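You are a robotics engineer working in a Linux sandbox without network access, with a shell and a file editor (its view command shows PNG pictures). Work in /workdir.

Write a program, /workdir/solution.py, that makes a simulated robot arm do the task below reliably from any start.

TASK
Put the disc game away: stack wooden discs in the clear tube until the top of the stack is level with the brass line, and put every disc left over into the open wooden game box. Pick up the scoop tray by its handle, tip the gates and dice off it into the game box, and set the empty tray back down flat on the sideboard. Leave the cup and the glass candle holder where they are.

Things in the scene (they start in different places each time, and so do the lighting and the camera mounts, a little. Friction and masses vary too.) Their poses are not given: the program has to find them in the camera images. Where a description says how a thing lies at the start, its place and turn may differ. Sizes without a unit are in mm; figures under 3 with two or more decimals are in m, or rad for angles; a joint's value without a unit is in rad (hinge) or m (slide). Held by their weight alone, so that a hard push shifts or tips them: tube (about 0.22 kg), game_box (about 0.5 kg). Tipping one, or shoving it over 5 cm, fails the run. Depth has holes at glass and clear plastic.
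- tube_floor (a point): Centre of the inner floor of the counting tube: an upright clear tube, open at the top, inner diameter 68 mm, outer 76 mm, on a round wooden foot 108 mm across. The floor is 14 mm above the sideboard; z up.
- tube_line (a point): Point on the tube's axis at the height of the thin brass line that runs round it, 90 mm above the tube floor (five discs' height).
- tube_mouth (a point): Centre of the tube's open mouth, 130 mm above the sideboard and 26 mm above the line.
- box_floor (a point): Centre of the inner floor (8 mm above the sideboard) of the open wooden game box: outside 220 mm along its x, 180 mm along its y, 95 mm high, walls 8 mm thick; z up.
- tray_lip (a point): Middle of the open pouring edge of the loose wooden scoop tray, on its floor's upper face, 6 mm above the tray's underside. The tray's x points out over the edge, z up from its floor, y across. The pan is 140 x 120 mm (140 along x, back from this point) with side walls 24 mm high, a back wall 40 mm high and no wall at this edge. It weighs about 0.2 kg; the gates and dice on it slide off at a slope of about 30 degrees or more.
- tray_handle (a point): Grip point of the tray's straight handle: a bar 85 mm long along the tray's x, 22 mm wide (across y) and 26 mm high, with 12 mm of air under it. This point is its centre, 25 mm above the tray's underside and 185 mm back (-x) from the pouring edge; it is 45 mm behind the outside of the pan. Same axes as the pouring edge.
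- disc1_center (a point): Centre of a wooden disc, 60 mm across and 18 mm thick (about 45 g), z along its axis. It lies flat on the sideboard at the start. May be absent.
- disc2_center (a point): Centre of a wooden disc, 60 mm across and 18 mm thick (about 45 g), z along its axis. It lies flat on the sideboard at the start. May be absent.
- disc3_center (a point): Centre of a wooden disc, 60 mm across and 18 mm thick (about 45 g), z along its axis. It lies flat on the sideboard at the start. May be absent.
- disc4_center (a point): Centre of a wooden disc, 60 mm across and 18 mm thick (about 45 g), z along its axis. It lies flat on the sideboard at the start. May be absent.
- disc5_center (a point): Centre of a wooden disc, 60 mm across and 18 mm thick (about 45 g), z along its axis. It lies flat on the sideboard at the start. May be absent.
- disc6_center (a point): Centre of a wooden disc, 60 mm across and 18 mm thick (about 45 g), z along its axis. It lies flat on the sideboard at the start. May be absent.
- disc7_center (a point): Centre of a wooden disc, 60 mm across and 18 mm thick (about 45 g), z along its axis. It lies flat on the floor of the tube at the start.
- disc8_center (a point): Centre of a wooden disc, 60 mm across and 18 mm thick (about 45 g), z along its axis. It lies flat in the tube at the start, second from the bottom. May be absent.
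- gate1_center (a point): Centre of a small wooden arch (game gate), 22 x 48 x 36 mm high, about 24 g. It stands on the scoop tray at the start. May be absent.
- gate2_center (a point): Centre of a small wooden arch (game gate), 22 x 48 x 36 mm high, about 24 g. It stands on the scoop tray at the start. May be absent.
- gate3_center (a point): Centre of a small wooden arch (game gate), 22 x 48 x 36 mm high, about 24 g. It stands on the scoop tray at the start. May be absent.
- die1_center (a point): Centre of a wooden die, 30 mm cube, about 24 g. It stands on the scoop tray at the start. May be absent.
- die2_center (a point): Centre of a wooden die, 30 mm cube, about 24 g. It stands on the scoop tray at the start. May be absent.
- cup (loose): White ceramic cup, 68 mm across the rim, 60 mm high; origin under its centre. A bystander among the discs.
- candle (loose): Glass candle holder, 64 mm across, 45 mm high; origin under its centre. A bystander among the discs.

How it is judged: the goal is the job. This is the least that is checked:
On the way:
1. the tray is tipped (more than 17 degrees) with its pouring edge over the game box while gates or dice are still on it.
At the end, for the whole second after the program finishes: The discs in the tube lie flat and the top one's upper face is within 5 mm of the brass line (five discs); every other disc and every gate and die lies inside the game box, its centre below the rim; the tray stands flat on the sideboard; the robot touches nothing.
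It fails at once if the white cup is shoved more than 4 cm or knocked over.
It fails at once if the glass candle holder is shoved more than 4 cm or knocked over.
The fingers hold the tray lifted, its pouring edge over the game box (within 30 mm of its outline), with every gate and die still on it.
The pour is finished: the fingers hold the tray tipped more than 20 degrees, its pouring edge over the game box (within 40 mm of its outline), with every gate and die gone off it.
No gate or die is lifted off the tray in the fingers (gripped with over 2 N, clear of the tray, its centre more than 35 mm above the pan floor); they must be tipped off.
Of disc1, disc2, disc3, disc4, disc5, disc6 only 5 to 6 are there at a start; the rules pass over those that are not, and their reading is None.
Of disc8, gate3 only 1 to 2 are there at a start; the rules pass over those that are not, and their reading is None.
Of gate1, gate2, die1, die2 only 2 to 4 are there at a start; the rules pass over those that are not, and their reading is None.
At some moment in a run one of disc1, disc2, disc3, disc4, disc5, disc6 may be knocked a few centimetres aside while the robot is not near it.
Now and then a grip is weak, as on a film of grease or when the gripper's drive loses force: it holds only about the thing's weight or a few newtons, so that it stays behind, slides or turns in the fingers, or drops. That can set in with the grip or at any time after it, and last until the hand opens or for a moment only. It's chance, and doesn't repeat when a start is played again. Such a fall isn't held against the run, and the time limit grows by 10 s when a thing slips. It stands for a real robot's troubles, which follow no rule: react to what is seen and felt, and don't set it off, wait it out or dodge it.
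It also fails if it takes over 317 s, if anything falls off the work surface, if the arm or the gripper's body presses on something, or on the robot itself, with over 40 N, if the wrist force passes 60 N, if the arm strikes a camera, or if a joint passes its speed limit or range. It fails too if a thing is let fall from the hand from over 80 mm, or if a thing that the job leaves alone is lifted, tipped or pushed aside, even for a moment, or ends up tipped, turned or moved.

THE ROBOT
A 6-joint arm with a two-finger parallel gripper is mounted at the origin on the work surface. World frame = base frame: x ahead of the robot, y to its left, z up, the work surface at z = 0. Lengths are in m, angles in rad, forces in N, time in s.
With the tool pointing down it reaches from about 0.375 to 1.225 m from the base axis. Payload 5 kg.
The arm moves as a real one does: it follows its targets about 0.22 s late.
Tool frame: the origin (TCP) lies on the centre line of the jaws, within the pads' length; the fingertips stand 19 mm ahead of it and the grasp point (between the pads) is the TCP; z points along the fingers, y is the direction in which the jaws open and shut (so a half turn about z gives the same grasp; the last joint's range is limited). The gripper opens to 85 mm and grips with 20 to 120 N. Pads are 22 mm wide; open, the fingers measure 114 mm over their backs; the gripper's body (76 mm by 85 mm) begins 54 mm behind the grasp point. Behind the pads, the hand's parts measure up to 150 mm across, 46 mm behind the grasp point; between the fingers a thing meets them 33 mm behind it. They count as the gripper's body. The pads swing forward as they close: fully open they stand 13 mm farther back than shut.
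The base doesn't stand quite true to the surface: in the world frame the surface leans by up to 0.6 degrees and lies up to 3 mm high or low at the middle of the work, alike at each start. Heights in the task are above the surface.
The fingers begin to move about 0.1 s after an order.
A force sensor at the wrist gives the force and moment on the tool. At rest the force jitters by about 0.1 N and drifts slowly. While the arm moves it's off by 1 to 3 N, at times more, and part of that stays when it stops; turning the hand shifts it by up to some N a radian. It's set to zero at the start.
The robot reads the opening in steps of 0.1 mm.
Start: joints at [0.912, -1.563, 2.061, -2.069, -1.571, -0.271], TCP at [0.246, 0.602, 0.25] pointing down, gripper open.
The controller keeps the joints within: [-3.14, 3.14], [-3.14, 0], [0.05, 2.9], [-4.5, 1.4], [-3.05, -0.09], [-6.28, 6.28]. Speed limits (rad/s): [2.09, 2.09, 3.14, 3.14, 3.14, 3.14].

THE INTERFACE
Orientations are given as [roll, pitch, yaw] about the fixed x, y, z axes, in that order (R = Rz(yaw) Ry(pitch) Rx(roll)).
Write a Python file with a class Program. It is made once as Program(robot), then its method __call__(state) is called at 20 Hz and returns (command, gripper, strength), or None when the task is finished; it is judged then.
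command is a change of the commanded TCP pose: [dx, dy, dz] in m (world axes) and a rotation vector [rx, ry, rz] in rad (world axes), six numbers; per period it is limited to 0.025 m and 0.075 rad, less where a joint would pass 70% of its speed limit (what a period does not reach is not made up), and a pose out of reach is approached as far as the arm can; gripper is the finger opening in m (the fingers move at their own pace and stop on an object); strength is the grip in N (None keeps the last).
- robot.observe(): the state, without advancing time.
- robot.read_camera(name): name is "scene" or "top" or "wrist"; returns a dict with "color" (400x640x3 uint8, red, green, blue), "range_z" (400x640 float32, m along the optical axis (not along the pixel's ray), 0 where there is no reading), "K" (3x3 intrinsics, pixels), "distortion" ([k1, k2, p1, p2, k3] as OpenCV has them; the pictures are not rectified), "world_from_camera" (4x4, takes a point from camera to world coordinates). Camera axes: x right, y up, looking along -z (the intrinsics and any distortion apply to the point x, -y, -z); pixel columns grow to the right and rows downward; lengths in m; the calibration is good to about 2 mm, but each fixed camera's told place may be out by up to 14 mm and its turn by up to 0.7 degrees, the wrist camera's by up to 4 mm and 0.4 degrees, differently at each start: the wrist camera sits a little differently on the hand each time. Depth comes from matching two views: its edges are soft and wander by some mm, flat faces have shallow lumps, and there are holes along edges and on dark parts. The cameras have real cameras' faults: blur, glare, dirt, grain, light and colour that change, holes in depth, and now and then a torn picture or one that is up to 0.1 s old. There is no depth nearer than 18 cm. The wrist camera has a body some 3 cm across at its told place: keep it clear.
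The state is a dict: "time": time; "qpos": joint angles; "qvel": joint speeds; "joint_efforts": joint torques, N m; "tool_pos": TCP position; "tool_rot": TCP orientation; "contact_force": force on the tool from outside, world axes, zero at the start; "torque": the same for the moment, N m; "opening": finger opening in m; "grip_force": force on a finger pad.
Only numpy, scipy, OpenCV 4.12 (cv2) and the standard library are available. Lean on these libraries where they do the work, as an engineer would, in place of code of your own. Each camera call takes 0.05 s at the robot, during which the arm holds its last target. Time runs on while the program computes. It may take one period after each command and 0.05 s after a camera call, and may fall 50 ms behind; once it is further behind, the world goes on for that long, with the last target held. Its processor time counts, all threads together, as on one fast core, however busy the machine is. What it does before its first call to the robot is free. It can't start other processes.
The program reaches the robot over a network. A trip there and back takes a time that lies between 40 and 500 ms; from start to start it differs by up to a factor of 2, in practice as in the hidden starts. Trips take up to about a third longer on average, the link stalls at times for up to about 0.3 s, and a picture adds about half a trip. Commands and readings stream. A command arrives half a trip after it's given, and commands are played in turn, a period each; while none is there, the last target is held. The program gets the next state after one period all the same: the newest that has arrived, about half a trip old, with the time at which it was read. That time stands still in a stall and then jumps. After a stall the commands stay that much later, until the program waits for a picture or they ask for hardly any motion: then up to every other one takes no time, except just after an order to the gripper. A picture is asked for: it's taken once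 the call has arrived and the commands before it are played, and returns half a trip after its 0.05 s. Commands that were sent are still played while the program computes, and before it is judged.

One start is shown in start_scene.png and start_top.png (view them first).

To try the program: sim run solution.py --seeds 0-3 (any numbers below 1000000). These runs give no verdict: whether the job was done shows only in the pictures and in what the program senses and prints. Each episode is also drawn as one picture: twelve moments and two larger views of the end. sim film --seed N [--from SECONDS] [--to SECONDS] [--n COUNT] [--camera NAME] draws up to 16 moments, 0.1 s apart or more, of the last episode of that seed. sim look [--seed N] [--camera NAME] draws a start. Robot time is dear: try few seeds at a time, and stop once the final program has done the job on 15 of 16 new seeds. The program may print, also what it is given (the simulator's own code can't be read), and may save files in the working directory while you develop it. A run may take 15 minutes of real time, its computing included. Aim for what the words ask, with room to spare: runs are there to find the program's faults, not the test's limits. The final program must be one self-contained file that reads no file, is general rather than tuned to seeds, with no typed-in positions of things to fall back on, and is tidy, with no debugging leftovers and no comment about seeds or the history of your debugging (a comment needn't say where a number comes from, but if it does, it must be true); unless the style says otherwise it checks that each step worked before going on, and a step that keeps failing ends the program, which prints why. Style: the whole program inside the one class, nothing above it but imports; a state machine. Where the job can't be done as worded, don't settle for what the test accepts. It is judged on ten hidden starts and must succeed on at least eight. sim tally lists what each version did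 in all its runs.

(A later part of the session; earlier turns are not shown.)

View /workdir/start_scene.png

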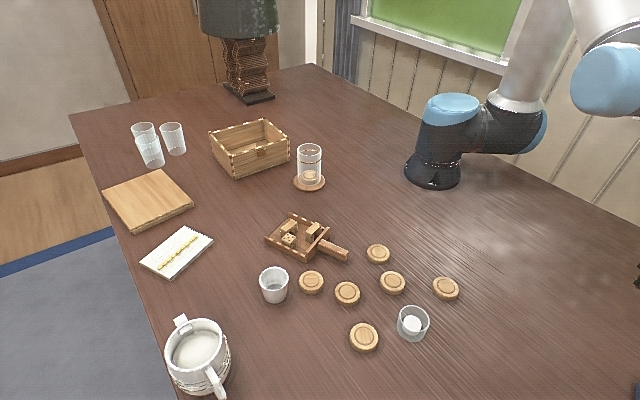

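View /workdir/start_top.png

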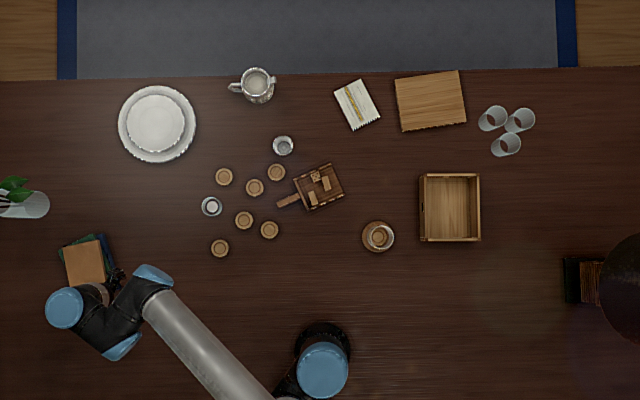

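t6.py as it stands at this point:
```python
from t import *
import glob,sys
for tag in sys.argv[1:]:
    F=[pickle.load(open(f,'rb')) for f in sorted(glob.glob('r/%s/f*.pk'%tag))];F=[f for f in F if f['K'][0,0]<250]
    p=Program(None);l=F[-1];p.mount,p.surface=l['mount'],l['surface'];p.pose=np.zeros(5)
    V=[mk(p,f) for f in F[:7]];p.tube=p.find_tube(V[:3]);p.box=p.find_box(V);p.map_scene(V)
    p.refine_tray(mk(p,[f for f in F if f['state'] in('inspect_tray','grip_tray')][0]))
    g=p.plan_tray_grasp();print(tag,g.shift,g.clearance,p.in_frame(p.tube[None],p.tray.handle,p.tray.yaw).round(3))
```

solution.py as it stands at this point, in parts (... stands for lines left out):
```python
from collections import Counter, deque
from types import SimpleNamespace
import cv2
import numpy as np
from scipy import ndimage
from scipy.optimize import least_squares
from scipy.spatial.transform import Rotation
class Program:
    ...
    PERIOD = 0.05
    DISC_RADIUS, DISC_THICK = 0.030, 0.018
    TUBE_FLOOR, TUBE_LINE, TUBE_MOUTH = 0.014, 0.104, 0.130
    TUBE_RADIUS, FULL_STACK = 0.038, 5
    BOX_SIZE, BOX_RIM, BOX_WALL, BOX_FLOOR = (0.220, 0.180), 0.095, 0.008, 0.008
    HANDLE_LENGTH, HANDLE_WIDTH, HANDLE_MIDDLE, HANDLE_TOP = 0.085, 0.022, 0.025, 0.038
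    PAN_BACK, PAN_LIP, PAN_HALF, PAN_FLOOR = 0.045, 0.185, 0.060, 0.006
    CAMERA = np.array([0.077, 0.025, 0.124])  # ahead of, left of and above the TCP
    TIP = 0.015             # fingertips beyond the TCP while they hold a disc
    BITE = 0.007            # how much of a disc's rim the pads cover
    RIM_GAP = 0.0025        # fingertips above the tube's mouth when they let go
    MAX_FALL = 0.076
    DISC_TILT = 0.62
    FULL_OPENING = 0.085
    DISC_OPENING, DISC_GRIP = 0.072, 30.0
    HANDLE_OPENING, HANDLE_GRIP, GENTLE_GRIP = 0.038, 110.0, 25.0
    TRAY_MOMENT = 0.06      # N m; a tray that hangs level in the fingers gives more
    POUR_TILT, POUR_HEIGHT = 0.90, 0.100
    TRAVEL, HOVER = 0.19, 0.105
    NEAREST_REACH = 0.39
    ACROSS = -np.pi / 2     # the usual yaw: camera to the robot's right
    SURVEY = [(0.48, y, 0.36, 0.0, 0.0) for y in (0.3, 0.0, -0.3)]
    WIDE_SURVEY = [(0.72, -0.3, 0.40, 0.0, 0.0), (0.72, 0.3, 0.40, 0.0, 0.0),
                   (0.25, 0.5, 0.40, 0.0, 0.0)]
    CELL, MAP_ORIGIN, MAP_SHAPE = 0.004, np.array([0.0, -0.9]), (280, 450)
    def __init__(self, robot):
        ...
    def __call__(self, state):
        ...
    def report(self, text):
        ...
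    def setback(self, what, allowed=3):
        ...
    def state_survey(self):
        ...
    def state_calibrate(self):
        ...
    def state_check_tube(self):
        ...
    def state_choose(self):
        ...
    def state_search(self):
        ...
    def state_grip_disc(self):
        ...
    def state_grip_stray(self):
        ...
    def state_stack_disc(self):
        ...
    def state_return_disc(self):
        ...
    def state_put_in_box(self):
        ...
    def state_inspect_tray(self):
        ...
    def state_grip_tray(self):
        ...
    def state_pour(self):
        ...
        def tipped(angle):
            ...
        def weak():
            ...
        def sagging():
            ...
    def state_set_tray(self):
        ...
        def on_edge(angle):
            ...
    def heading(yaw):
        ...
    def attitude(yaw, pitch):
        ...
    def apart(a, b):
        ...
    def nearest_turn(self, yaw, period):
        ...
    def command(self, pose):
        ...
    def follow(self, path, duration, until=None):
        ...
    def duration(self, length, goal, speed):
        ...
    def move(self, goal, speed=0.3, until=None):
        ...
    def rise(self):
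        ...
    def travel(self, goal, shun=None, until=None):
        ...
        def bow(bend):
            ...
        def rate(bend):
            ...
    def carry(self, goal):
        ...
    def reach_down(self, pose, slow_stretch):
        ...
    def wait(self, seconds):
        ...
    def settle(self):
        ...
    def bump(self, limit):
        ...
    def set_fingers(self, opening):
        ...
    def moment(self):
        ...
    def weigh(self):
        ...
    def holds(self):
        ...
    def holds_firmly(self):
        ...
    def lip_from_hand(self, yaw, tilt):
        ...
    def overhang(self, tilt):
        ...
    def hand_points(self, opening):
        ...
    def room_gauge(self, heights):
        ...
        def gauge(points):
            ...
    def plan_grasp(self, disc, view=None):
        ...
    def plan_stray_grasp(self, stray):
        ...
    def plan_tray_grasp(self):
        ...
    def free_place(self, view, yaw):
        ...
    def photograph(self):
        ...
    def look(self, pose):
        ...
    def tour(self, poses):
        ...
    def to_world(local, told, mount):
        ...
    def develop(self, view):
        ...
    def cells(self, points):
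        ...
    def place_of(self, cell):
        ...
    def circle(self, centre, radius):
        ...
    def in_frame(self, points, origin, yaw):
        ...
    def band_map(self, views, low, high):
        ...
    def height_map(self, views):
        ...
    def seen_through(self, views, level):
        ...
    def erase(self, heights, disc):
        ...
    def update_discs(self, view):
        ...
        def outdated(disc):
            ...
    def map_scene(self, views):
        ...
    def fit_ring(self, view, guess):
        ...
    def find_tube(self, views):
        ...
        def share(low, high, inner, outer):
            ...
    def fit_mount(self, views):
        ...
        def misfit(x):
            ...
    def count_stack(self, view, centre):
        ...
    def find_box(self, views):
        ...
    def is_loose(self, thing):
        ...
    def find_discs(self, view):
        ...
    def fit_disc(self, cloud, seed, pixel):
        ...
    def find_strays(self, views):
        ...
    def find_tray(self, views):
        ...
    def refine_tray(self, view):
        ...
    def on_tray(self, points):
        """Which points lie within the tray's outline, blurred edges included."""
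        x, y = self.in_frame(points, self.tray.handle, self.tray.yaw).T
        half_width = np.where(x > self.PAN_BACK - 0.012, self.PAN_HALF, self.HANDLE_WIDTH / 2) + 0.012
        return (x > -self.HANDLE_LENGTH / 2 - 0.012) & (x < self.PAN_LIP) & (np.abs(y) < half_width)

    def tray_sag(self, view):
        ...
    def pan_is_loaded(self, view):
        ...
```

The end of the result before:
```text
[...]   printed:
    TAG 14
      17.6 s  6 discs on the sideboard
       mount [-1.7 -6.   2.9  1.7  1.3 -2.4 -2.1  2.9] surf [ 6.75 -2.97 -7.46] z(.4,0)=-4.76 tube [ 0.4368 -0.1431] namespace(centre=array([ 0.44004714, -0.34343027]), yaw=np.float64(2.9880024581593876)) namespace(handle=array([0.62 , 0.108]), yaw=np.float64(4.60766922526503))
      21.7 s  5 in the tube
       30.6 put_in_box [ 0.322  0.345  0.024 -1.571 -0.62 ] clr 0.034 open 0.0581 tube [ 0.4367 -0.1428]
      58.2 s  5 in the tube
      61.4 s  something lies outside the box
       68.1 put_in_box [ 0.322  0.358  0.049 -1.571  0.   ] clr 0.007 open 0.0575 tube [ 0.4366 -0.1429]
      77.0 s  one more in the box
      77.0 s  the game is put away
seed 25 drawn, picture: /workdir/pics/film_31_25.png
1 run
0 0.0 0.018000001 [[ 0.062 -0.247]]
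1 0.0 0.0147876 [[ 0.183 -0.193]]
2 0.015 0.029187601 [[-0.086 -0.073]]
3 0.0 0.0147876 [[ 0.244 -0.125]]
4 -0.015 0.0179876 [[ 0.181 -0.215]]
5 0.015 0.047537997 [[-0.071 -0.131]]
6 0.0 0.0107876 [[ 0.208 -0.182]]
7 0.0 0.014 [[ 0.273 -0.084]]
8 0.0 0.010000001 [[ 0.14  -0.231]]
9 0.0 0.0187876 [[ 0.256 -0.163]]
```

```bash
cd /workdir; sed -i 's/x > self.PAN_BACK - 0.012, self.PAN_HALF/x > self.PAN_BACK - 0.028, self.PAN_HALF/' solution.py; OPENBLAS_NUM_THREADS=1 python3 t6.py 0 1 3 4 6 8; awk 'length>118' solution.py; sed -n 1,420p solution.py
```

View /workdir/pics/film_31_25.png

```text
0 0.015 0.067525595 [[ 0.062 -0.247]]
1 0.015 0.0371504 [[ 0.183 -0.193]]
3 0.015 0.13781397 [[ 0.244 -0.125]]
4 -0.015 0.0179876 [[ 0.181 -0.215]]
6 0.015 0.12102638 [[ 0.208 -0.182]]
8 0.015 0.08113799 [[ 0.14  -0.231]]
from collections import Counter, deque
from types import SimpleNamespace

import cv2
import numpy as np
from scipy import ndimage
from scipy.optimize import least_squares
from scipy.spatial.transform import Rotation


class Program:
    """Puts the disc game away, guided by the wrist camera's depth pictures.

    A state machine: each state is a generator method `state_<name>` that yields one
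    motion command per period and returns the name of the next state.

        survey -> calibrate -> check_tube -> choose
        choose -> grip_disc -> stack_disc -> check_tube
                            -> put_in_box -> choose
        choose -> inspect_tray -> grip_tray -> pour -> set_tray -> inspect_tray -> search
        choose -> grip_stray -> put_in_box
        choose -> done
        a thing lost, or not where it should be -> search -> check_tube
        a step that keeps failing -> failed

    A pose is [x, y, height, yaw, pitch] of the TCP. Heights count from the sideboard;
    yaw points to the camera's side of the hand and positive pitch lowers that side.
    """

    PERIOD = 0.05

    DISC_RADIUS, DISC_THICK = 0.030, 0.018
    TUBE_FLOOR, TUBE_LINE, TUBE_MOUTH = 0.014, 0.104, 0.130
    TUBE_RADIUS, FULL_STACK = 0.038, 5
    BOX_SIZE, BOX_RIM, BOX_WALL, BOX_FLOOR = (0.220, 0.180), 0.095, 0.008, 0.008
    HANDLE_LENGTH, HANDLE_WIDTH, HANDLE_MIDDLE, HANDLE_TOP = 0.085, 0.022, 0.025, 0.038
    PAN_BACK, PAN_LIP, PAN_HALF, PAN_FLOOR = 0.045, 0.185, 0.060, 0.006

    CAMERA = np.array([0.077, 0.025, 0.124])  # ahead of, left of and above the TCP
    TIP = 0.015             # fingertips beyond the TCP while they hold a disc
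    BITE = 0.007            # how much of a disc's rim the pads cover
    RIM_GAP = 0.0025        # fingertips above the tube's mouth when they let go
    MAX_FALL = 0.076
    DISC_TILT = 0.62
    FULL_OPENING = 0.085
    DISC_OPENING, DISC_GRIP = 0.072, 30.0
    HANDLE_OPENING, HANDLE_GRIP, GENTLE_GRIP = 0.038, 110.0, 25.0
    TRAY_MOMENT = 0.06      # N m; a tray that hangs level in the fingers gives more
    POUR_TILT, POUR_HEIGHT = 0.90, 0.100

    TRAVEL, HOVER = 0.19, 0.105
    NEAREST_REACH = 0.39
    ACROSS = -np.pi / 2     # the usual yaw: camera to the robot's right
    SURVEY = [(0.48, y, 0.36, 0.0, 0.0) for y in (0.3, 0.0, -0.3)]
    WIDE_SURVEY = [(0.72, -0.3, 0.40, 0.0, 0.0), (0.72, 0.3, 0.40, 0.0, 0.0),
                   (0.25, 0.5, 0.40, 0.0, 0.0)]

    CELL, MAP_ORIGIN, MAP_SHAPE = 0.004, np.array([0.0, -0.9]), (280, 450)

    def __init__(self, robot):
        cv2.setNumThreads(1)
        self.robot = robot
        self.state, self.steps = "survey", None
        self.failures = Counter()
        self.now = None                 # latest robot state
        self.pose = self.sent = None    # commanded pose, and the same in the world frame
        self.opening, self.strength = self.FULL_OPENING, self.DISC_GRIP
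        self.rays = None
        self.mount = np.zeros(8)        # camera correction: turn, shift, depth and focal scale
        self.surface = np.zeros(3)      # z = surface . (x, y, 1)
        self.views = []
        self.terrain = self.first_terrain = None    # maps of the obstacles' heights
        self.tube = self.box = self.tray = self.target = self.grasp = None
        self.discs, self.strays = [], []
        self.stack, self.discs_left = 0, 0
        self.tray_loaded, self.poured = True, False

    def __call__(self, state):
        self.now = state
        if self.pose is None:
            self.pose = np.r_[state["tool_pos"], state["tool_rot"][2], 0.0]
            self.sent = np.array(state["tool_pos"]), Rotation.from_euler("xyz", state["tool_rot"])
        while self.state not in ("done", "failed"):
            self.steps = self.steps or getattr(self, "state_" + self.state)()
            try:
                return next(self.steps), self.opening, self.strength
            except StopIteration as end:
                self.state, self.steps = end.value, None
            except RuntimeError as why:
                self.report(f"giving up in {self.state}: {why}")
                self.state = "failed"
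        return None

    def report(self, text):
        print(f"{self.now['time']:6.1f} s  {text}")

    def setback(self, what, allowed=3):
        """Notes that a step failed, and ends the program if it keeps failing."""
        self.failures[what] += 1
        if self.failures[what] > allowed:
            raise RuntimeError(what)
        self.report(what)

    # ------------------------------------------------------------------ states

    def state_survey(self):
        """Looks the sideboard over and finds the tube."""
        self.views = yield from self.tour(self.SURVEY)
        self.tube = self.find_tube(self.views)
        if self.tube is None:
            self.setback("no tube seen", 2)
            return "survey"
        return "calibrate"

    def state_calibrate(self):
        """Calibrates the camera on the tube's brass line, then maps the scene."""
        poses = []
        for yaw, pitch in ((0.0, 0.0), (self.ACROSS, 0.45), (self.ACROSS, -0.35), (-np.pi, 0.0)):
            poses.append(np.r_[self.tube + 0.09 * min(pitch, 0) * self.heading(yaw), 0.23, yaw, pitch])
        views = self.views + (yield from self.tour(poses))
        if not self.fit_mount(views):
            self.setback("the camera calibration does not fit", 2)
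            return "survey"
        for view in views:
            self.develop(view)
        self.box = self.find_box(views)
        if self.box is not None:
            self.map_scene(views)
        if self.box is None or self.tray is None:
            self.setback("no game box or no tray seen", 2)
            return "survey"
        self.discs_left, self.first_terrain = len(self.discs), self.terrain.copy()
        self.report(f"{self.discs_left} discs on the sideboard")
        return "check_tube"

    def state_check_tube(self):
        """Measures where the tube stands and how many discs lie in it."""
        yaw = self.nearest_turn(self.ACROSS, np.pi)
        view = yield from self.look(np.r_[self.tube - 0.045 * self.heading(yaw), 0.21, yaw, 0.0])
        ring = self.fit_ring(view, self.tube)
        stack = None if ring is None else self.count_stack(view, ring.centre)
        if stack is None:
            self.setback("no flat stack seen in the tube", 4)
            return "check_tube"
        if stack > self.FULL_STACK:
            raise RuntimeError("the tube is overfull")
        expected, self.stack, self.tube = self.stack, stack, ring.centre
        self.report(f"{stack} in the tube")
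        if expected:
            self.discs_left -= stack - expected
        if stack < expected:
            self.setback("a disc missed the tube")
            return "search"
        return "choose"

    def state_choose(self):
        """Decides what to do next."""
        yield from ()
        if self.discs:
            plans = [(disc, self.plan_grasp(disc)) for disc in self.discs]
            self.target, self.grasp = max(plans, key=lambda plan: plan[1].merit)
            return "grip_disc"
        if self.stack < self.FULL_STACK:
            self.setback("no disc left to fill the tube", 1)
            return "search"
        if any(stray.single for stray in self.strays):
            return "grip_stray"
        if self.tray_loaded:
            return "inspect_tray"
        if self.strays:
            raise RuntimeError("pieces lie in a heap outside the box")
        if self.discs_left > 0:
            raise RuntimeError("all in sight is put away, but one disc is not accounted for")
        self.report("the game is put away")
        return "done"

    def state_search(self):
        """Maps the scene afresh, looking farther afield if a disc is not accounted for."""
        yield from self.rise()
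        self.opening = self.FULL_OPENING
        views = yield from self.tour(self.SURVEY)
        self.map_scene(views)
        if len(self.discs) < self.discs_left:
            views += yield from self.tour(self.WIDE_SURVEY)
            self.map_scene(views)
        self.strays = self.find_strays(views)
        return "check_tube"

    def state_grip_disc(self):
        """Takes a close look at the chosen disc, grips the top of its rim and lifts it."""
        self.opening, self.strength = self.DISC_OPENING, self.DISC_GRIP
        expected, yaw = self.target.top, self.grasp.pose[3]
        hover = np.r_[expected[:2], expected[2] + self.HOVER, yaw, 0.0]
        if self.apart(self.pose, hover) > 0.005 or self.pose[3] != yaw:
            yield from self.rise()
            yield from self.travel(np.r_[hover[:2], max(hover[2], self.TRAVEL), hover[3:]])
        yield from self.move(hover)
        view = yield from self.photograph()
        disc = next((d for d in self.update_discs(view) if self.apart(d.top, expected) < 0.012), None)
        if disc is None:
            self.setback("a disc is not where it was", 5)
            moved = all(d is not self.target for d in self.discs) and len(self.discs) == self.discs_left
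            return "choose" if moved else "search"
        self.target, grasp = disc, self.plan_grasp(disc, view)
        self.grasp = grasp
        if grasp.clearance < 0.001:
            self.setback("no room for the fingers beside a disc")
            return "search"
        if abs(grasp.pose[3] - yaw) > 0.3:
            self.setback("a disc needs another approach", 6)
            return "grip_disc"

        yield from self.move(np.r_[grasp.pose[:2], hover[2], grasp.pose[3:]])
        if not (yield from self.reach_down(grasp.pose, 0.02)):
            return "search"
        yield from self.set_fingers(0.0)
        if self.holds_firmly():
            yield from self.move(grasp.pose + np.r_[grasp.escape, 0.006, 0, 0], speed=0.05)
            yield from self.move(self.pose + [0, 0, 0.008, 0, 0], speed=0.1)
            yield from self.settle()
        if not self.holds_firmly():
            self.setback("a disc is not held firmly", 7)
            yield from self.set_fingers(self.DISC_OPENING)
            return "grip_disc"
        self.discs = [d for d in self.discs if d is not disc]
        yield from self.rise()
        return "stack_disc" if self.stack < self.FULL_STACK else "put_in_box"

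    def state_grip_stray(self):
        """Grips a piece that has ended up on the sideboard, or a disc standing on edge."""
        self.strength = self.DISC_GRIP
        self.strays.sort(key=lambda stray: stray.single)
        stray = self.strays.pop()
        yaw = self.nearest_turn(stray.yaw, np.pi)
        view = yield from self.look(np.r_[stray.top[:2] - 0.04 * self.heading(yaw), self.TRAVEL, yaw, 0.0])
        stray = next((s for s in self.find_strays([view])
                      if s.single and self.apart(s.top, stray.top) < 0.02), None)
        if stray is None:
            return "choose"
        self.setback("something lies outside the box", 8)
        self.grasp = grasp = self.plan_stray_grasp(stray)
        if grasp.clearance < 0.001:
            raise RuntimeError("no room for the fingers beside a stray piece")
        self.opening = grasp.opening
        yield from self.move(np.r_[grasp.pose[:2], self.TRAVEL, grasp.pose[3:]])
        if not (yield from self.reach_down(grasp.pose, stray.top[2])):
            return "search"
        yield from self.set_fingers(0.0)
        grasp.width = max(self.now["opening"], 0.015)
        if not self.holds_firmly():
            yield from self.set_fingers(grasp.opening)
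            return "search"
        yield from self.rise()
        return "put_in_box"

    def state_stack_disc(self):
        """Dips the disc into the tube as far as the fingers allow and lets it go."""
        yaw, tilt = self.pose[3], self.grasp.tilt
        sag = self.DISC_THICK / 2 - self.BITE
        spot = self.tube - sag * np.sin(tilt) * self.heading(yaw)
        release = np.r_[spot, self.TUBE_MOUTH + self.RIM_GAP + self.TIP, yaw, 0.0]
        above = release + [0, 0, self.grasp.overhang + 0.003, 0, 0]
        if not (yield from self.carry(np.r_[spot, self.TRAVEL, yaw, 0.0])):
            return "search"
        yield from self.move(above, speed=0.12)
        yield from self.settle()
        if not self.holds():
            self.setback("a disc slipped out over the tube")
            return "search"
        if not (yield from self.move(release, speed=0.03, until=self.bump(5.0))):
            self.setback("a disc caught on the tube's mouth")
            return "return_disc"
        yield from self.settle()
        yield from self.set_fingers(self.DISC_OPENING)
        self.stack += 1
        self.discs_left -= 1
        yield from self.rise()
        return "check_tube"

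    def state_return_disc(self):
        """Lays the disc back where it came from, to be gripped anew."""
        yield from self.rise()
        pose = self.grasp.pose
        if (yield from self.carry(np.r_[pose[:2], self.TRAVEL, pose[3:]])):
            yield from self.move(pose + [0, 0, 0.012, 0, 0], speed=0.15)
            yield from self.settle()
            yield from self.set_fingers(self.DISC_OPENING)
        return "search"

    def state_put_in_box(self):
        """Sets what the hand holds down on the lowest free place in the game box."""
        yaw = self.nearest_turn(self.box.yaw + np.pi / 2, np.pi)
        lookout = np.r_[self.box.centre - self.CAMERA[0] * self.heading(yaw), self.TRAVEL + 0.02, yaw, 0.0]
        if not (yield from self.carry(lookout)):
            return "search"
        spot, level = self.free_place((yield from self.photograph()), yaw)
        yield from self.move(np.r_[spot, self.TRAVEL, yaw, 0.0])
        low = np.r_[spot, level + 0.005 + self.grasp.overhang + self.TIP, yaw, 0.0]
        yield from self.move(low + [0, 0, 0.015, 0, 0], speed=0.2)
        yield from self.move(low, speed=0.05, until=self.bump(6.0))
        yield from self.settle()
        yield from self.set_fingers(min(self.grasp.width + 0.010, self.DISC_OPENING))
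        self.discs_left -= self.grasp.is_disc
        yield from self.rise()
        view = yield from self.look(lookout)
        there = view.points[self.apart(view.points, spot) < 0.02, 2]
        if np.count_nonzero(there > level + 0.010) < 50:
            self.setback("nothing new is seen in the box")
            return "search"
        self.report("one more in the box")
        return "choose"

    def state_inspect_tray(self):
        """Checks that the tray stands flat, and whether anything is on it."""
        self.opening, self.strength = self.HANDLE_OPENING, self.HANDLE_GRIP
        yaw = self.nearest_turn(self.tray.yaw, 2 * np.pi)
        view = yield from self.look(np.r_[self.tray.handle + 0.01 * self.heading(yaw), self.TRAVEL + 0.02, yaw, 0.0])
        if self.find_tray([view]) is None or not self.refine_tray(view):
            self.setback("the tray is not seen standing flat", 2)
            return "search"
        self.tray_loaded = self.pan_is_loaded(view)
        if self.tray_loaded:
            return "grip_tray"
        self.report("the tray is empty and stands flat")
        return "search"

    def state_grip_tray(self):
        """Grips the tray's handle and checks that the tray comes up level with it."""
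        self.grasp = self.plan_tray_grasp()
        pose = self.grasp.pose
        yield from self.move(np.r_[pose[:2], self.TRAVEL, pose[3:]])
        if not (yield from self.reach_down(pose, 0.035 if self.grasp.clearance > 0.005 else 0.13)):
            return "search"
        self.grasp.tare = yield from self.weigh()
        yield from self.set_fingers(0.0)
        if self.holds_firmly():
            yield from self.move(pose + [0, 0, 0.015, 0, 0], speed=0.06)
            yield from self.settle()
            if (yield from self.weigh()) - self.grasp.tare > self.TRAY_MOMENT and self.holds_firmly():
                return "pour"
        self.setback("the tray is not held firmly", 4)
        return "set_tray"

    def state_pour(self):
        """Carries the tray over the tube's height to the box and tips it about its edge."""
        yaw = self.nearest_turn(self.box.yaw + np.pi / 2, np.pi)
        lip = self.box.centre - 0.025 * self.heading(yaw)
        carry_height = self.TUBE_MOUTH + 0.020
        moments = deque(maxlen=4)

        def tipped(angle):
            height = np.interp(angle, [0.05, 0.45], [carry_height, self.POUR_HEIGHT])
            return np.r_[np.r_[lip, height] - self.lip_from_hand(yaw, angle), yaw, angle]

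        def weak():
            return not self.holds_firmly()

        def sagging():
            moments.append(self.moment() - self.grasp.tare)
            return weak() or (len(moments) == moments.maxlen and max(moments) < self.TRAY_MOMENT)

        level = tipped(0.0)
        if not ((yield from self.move(np.r_[self.pose[:2], level[2], self.pose[3:]], 0.2, sagging))
                and (yield from self.move(level, 0.25, weak))):
            self.setback("the tray slipped on its way to the box", 2)
            return "set_tray"
        if self.poured:
            self.setback("things stayed on the tray", 2)
        self.poured = True
        yield from self.follow(lambda s: tipped(s * self.POUR_TILT), 3.0)
        yield from self.wait(1.0)
        return "set_tray"

    def state_set_tray(self):
        """Sets the tray down where it stood and lets go.

        It goes back high enough to clear the tube even if it has swung down in the fingers.
        If it has, it is stood on its edge and laid flat from there. The grip is loosened for
        the last stretch, so that the tray can settle without force.
        """
        home, sag = self.grasp.pose, 0.0
        lip = home[:3] + self.lip_from_hand(home[3], 0.0)

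        def on_edge(angle):
            return np.r_[lip - self.lip_from_hand(home[3], angle), home[3:]]

        if self.apart(self.pose, home) > 0.01:
            high = self.TUBE_MOUTH + self.PAN_LIP - self.grasp.shift + 0.025
            yield from self.move(np.r_[self.pose[:2], high, self.pose[3], 0.0])
            sag = self.tray_sag((yield from self.look(np.r_[home[:2], high, home[3:]])))
        if sag > 0:
            self.setback("the tray has swung down in the fingers", 2)
            yield from self.move(np.r_[on_edge(sag)[:2], self.pose[2:]], speed=0.12)
        approach = on_edge(sag) + [0, 0, 0.035, 0, 0]
        if self.pose[2] > approach[2]:
            yield from self.move(approach, speed=0.22)
        yield from self.settle()
        if self.holds():
            if self.now["grip_force"] > 2 * self.GENTLE_GRIP:
                self.opening, self.strength = self.now["opening"] + 0.001, self.GENTLE_GRIP
                yield from self.wait(0.3)
            gap, blocked = np.array([0, 0, 0.001, 0, 0]), self.bump(20.0 if sag > 0 else 12.0)
            yield from self.move(on_edge(sag) + gap, speed=0.03, until=blocked)
            if sag > 0:
                yield from self.follow(lambda s: on_edge((1 - s) * sag) + gap, 5.0 * sag, until=blocked)
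            yield from self.settle()
        else:
            self.setback("the tray slipped out of the fingers", 2)
        yield from self.set_fingers(self.HANDLE_OPENING)
        yield from self.rise()
        return "inspect_tray"

    # ------------------------------------------------------------------ motion

    @staticmethod
    def heading(yaw):
        return np.array([np.cos(yaw), np.sin(yaw)])

    @staticmethod
    def attitude(yaw, pitch):
```

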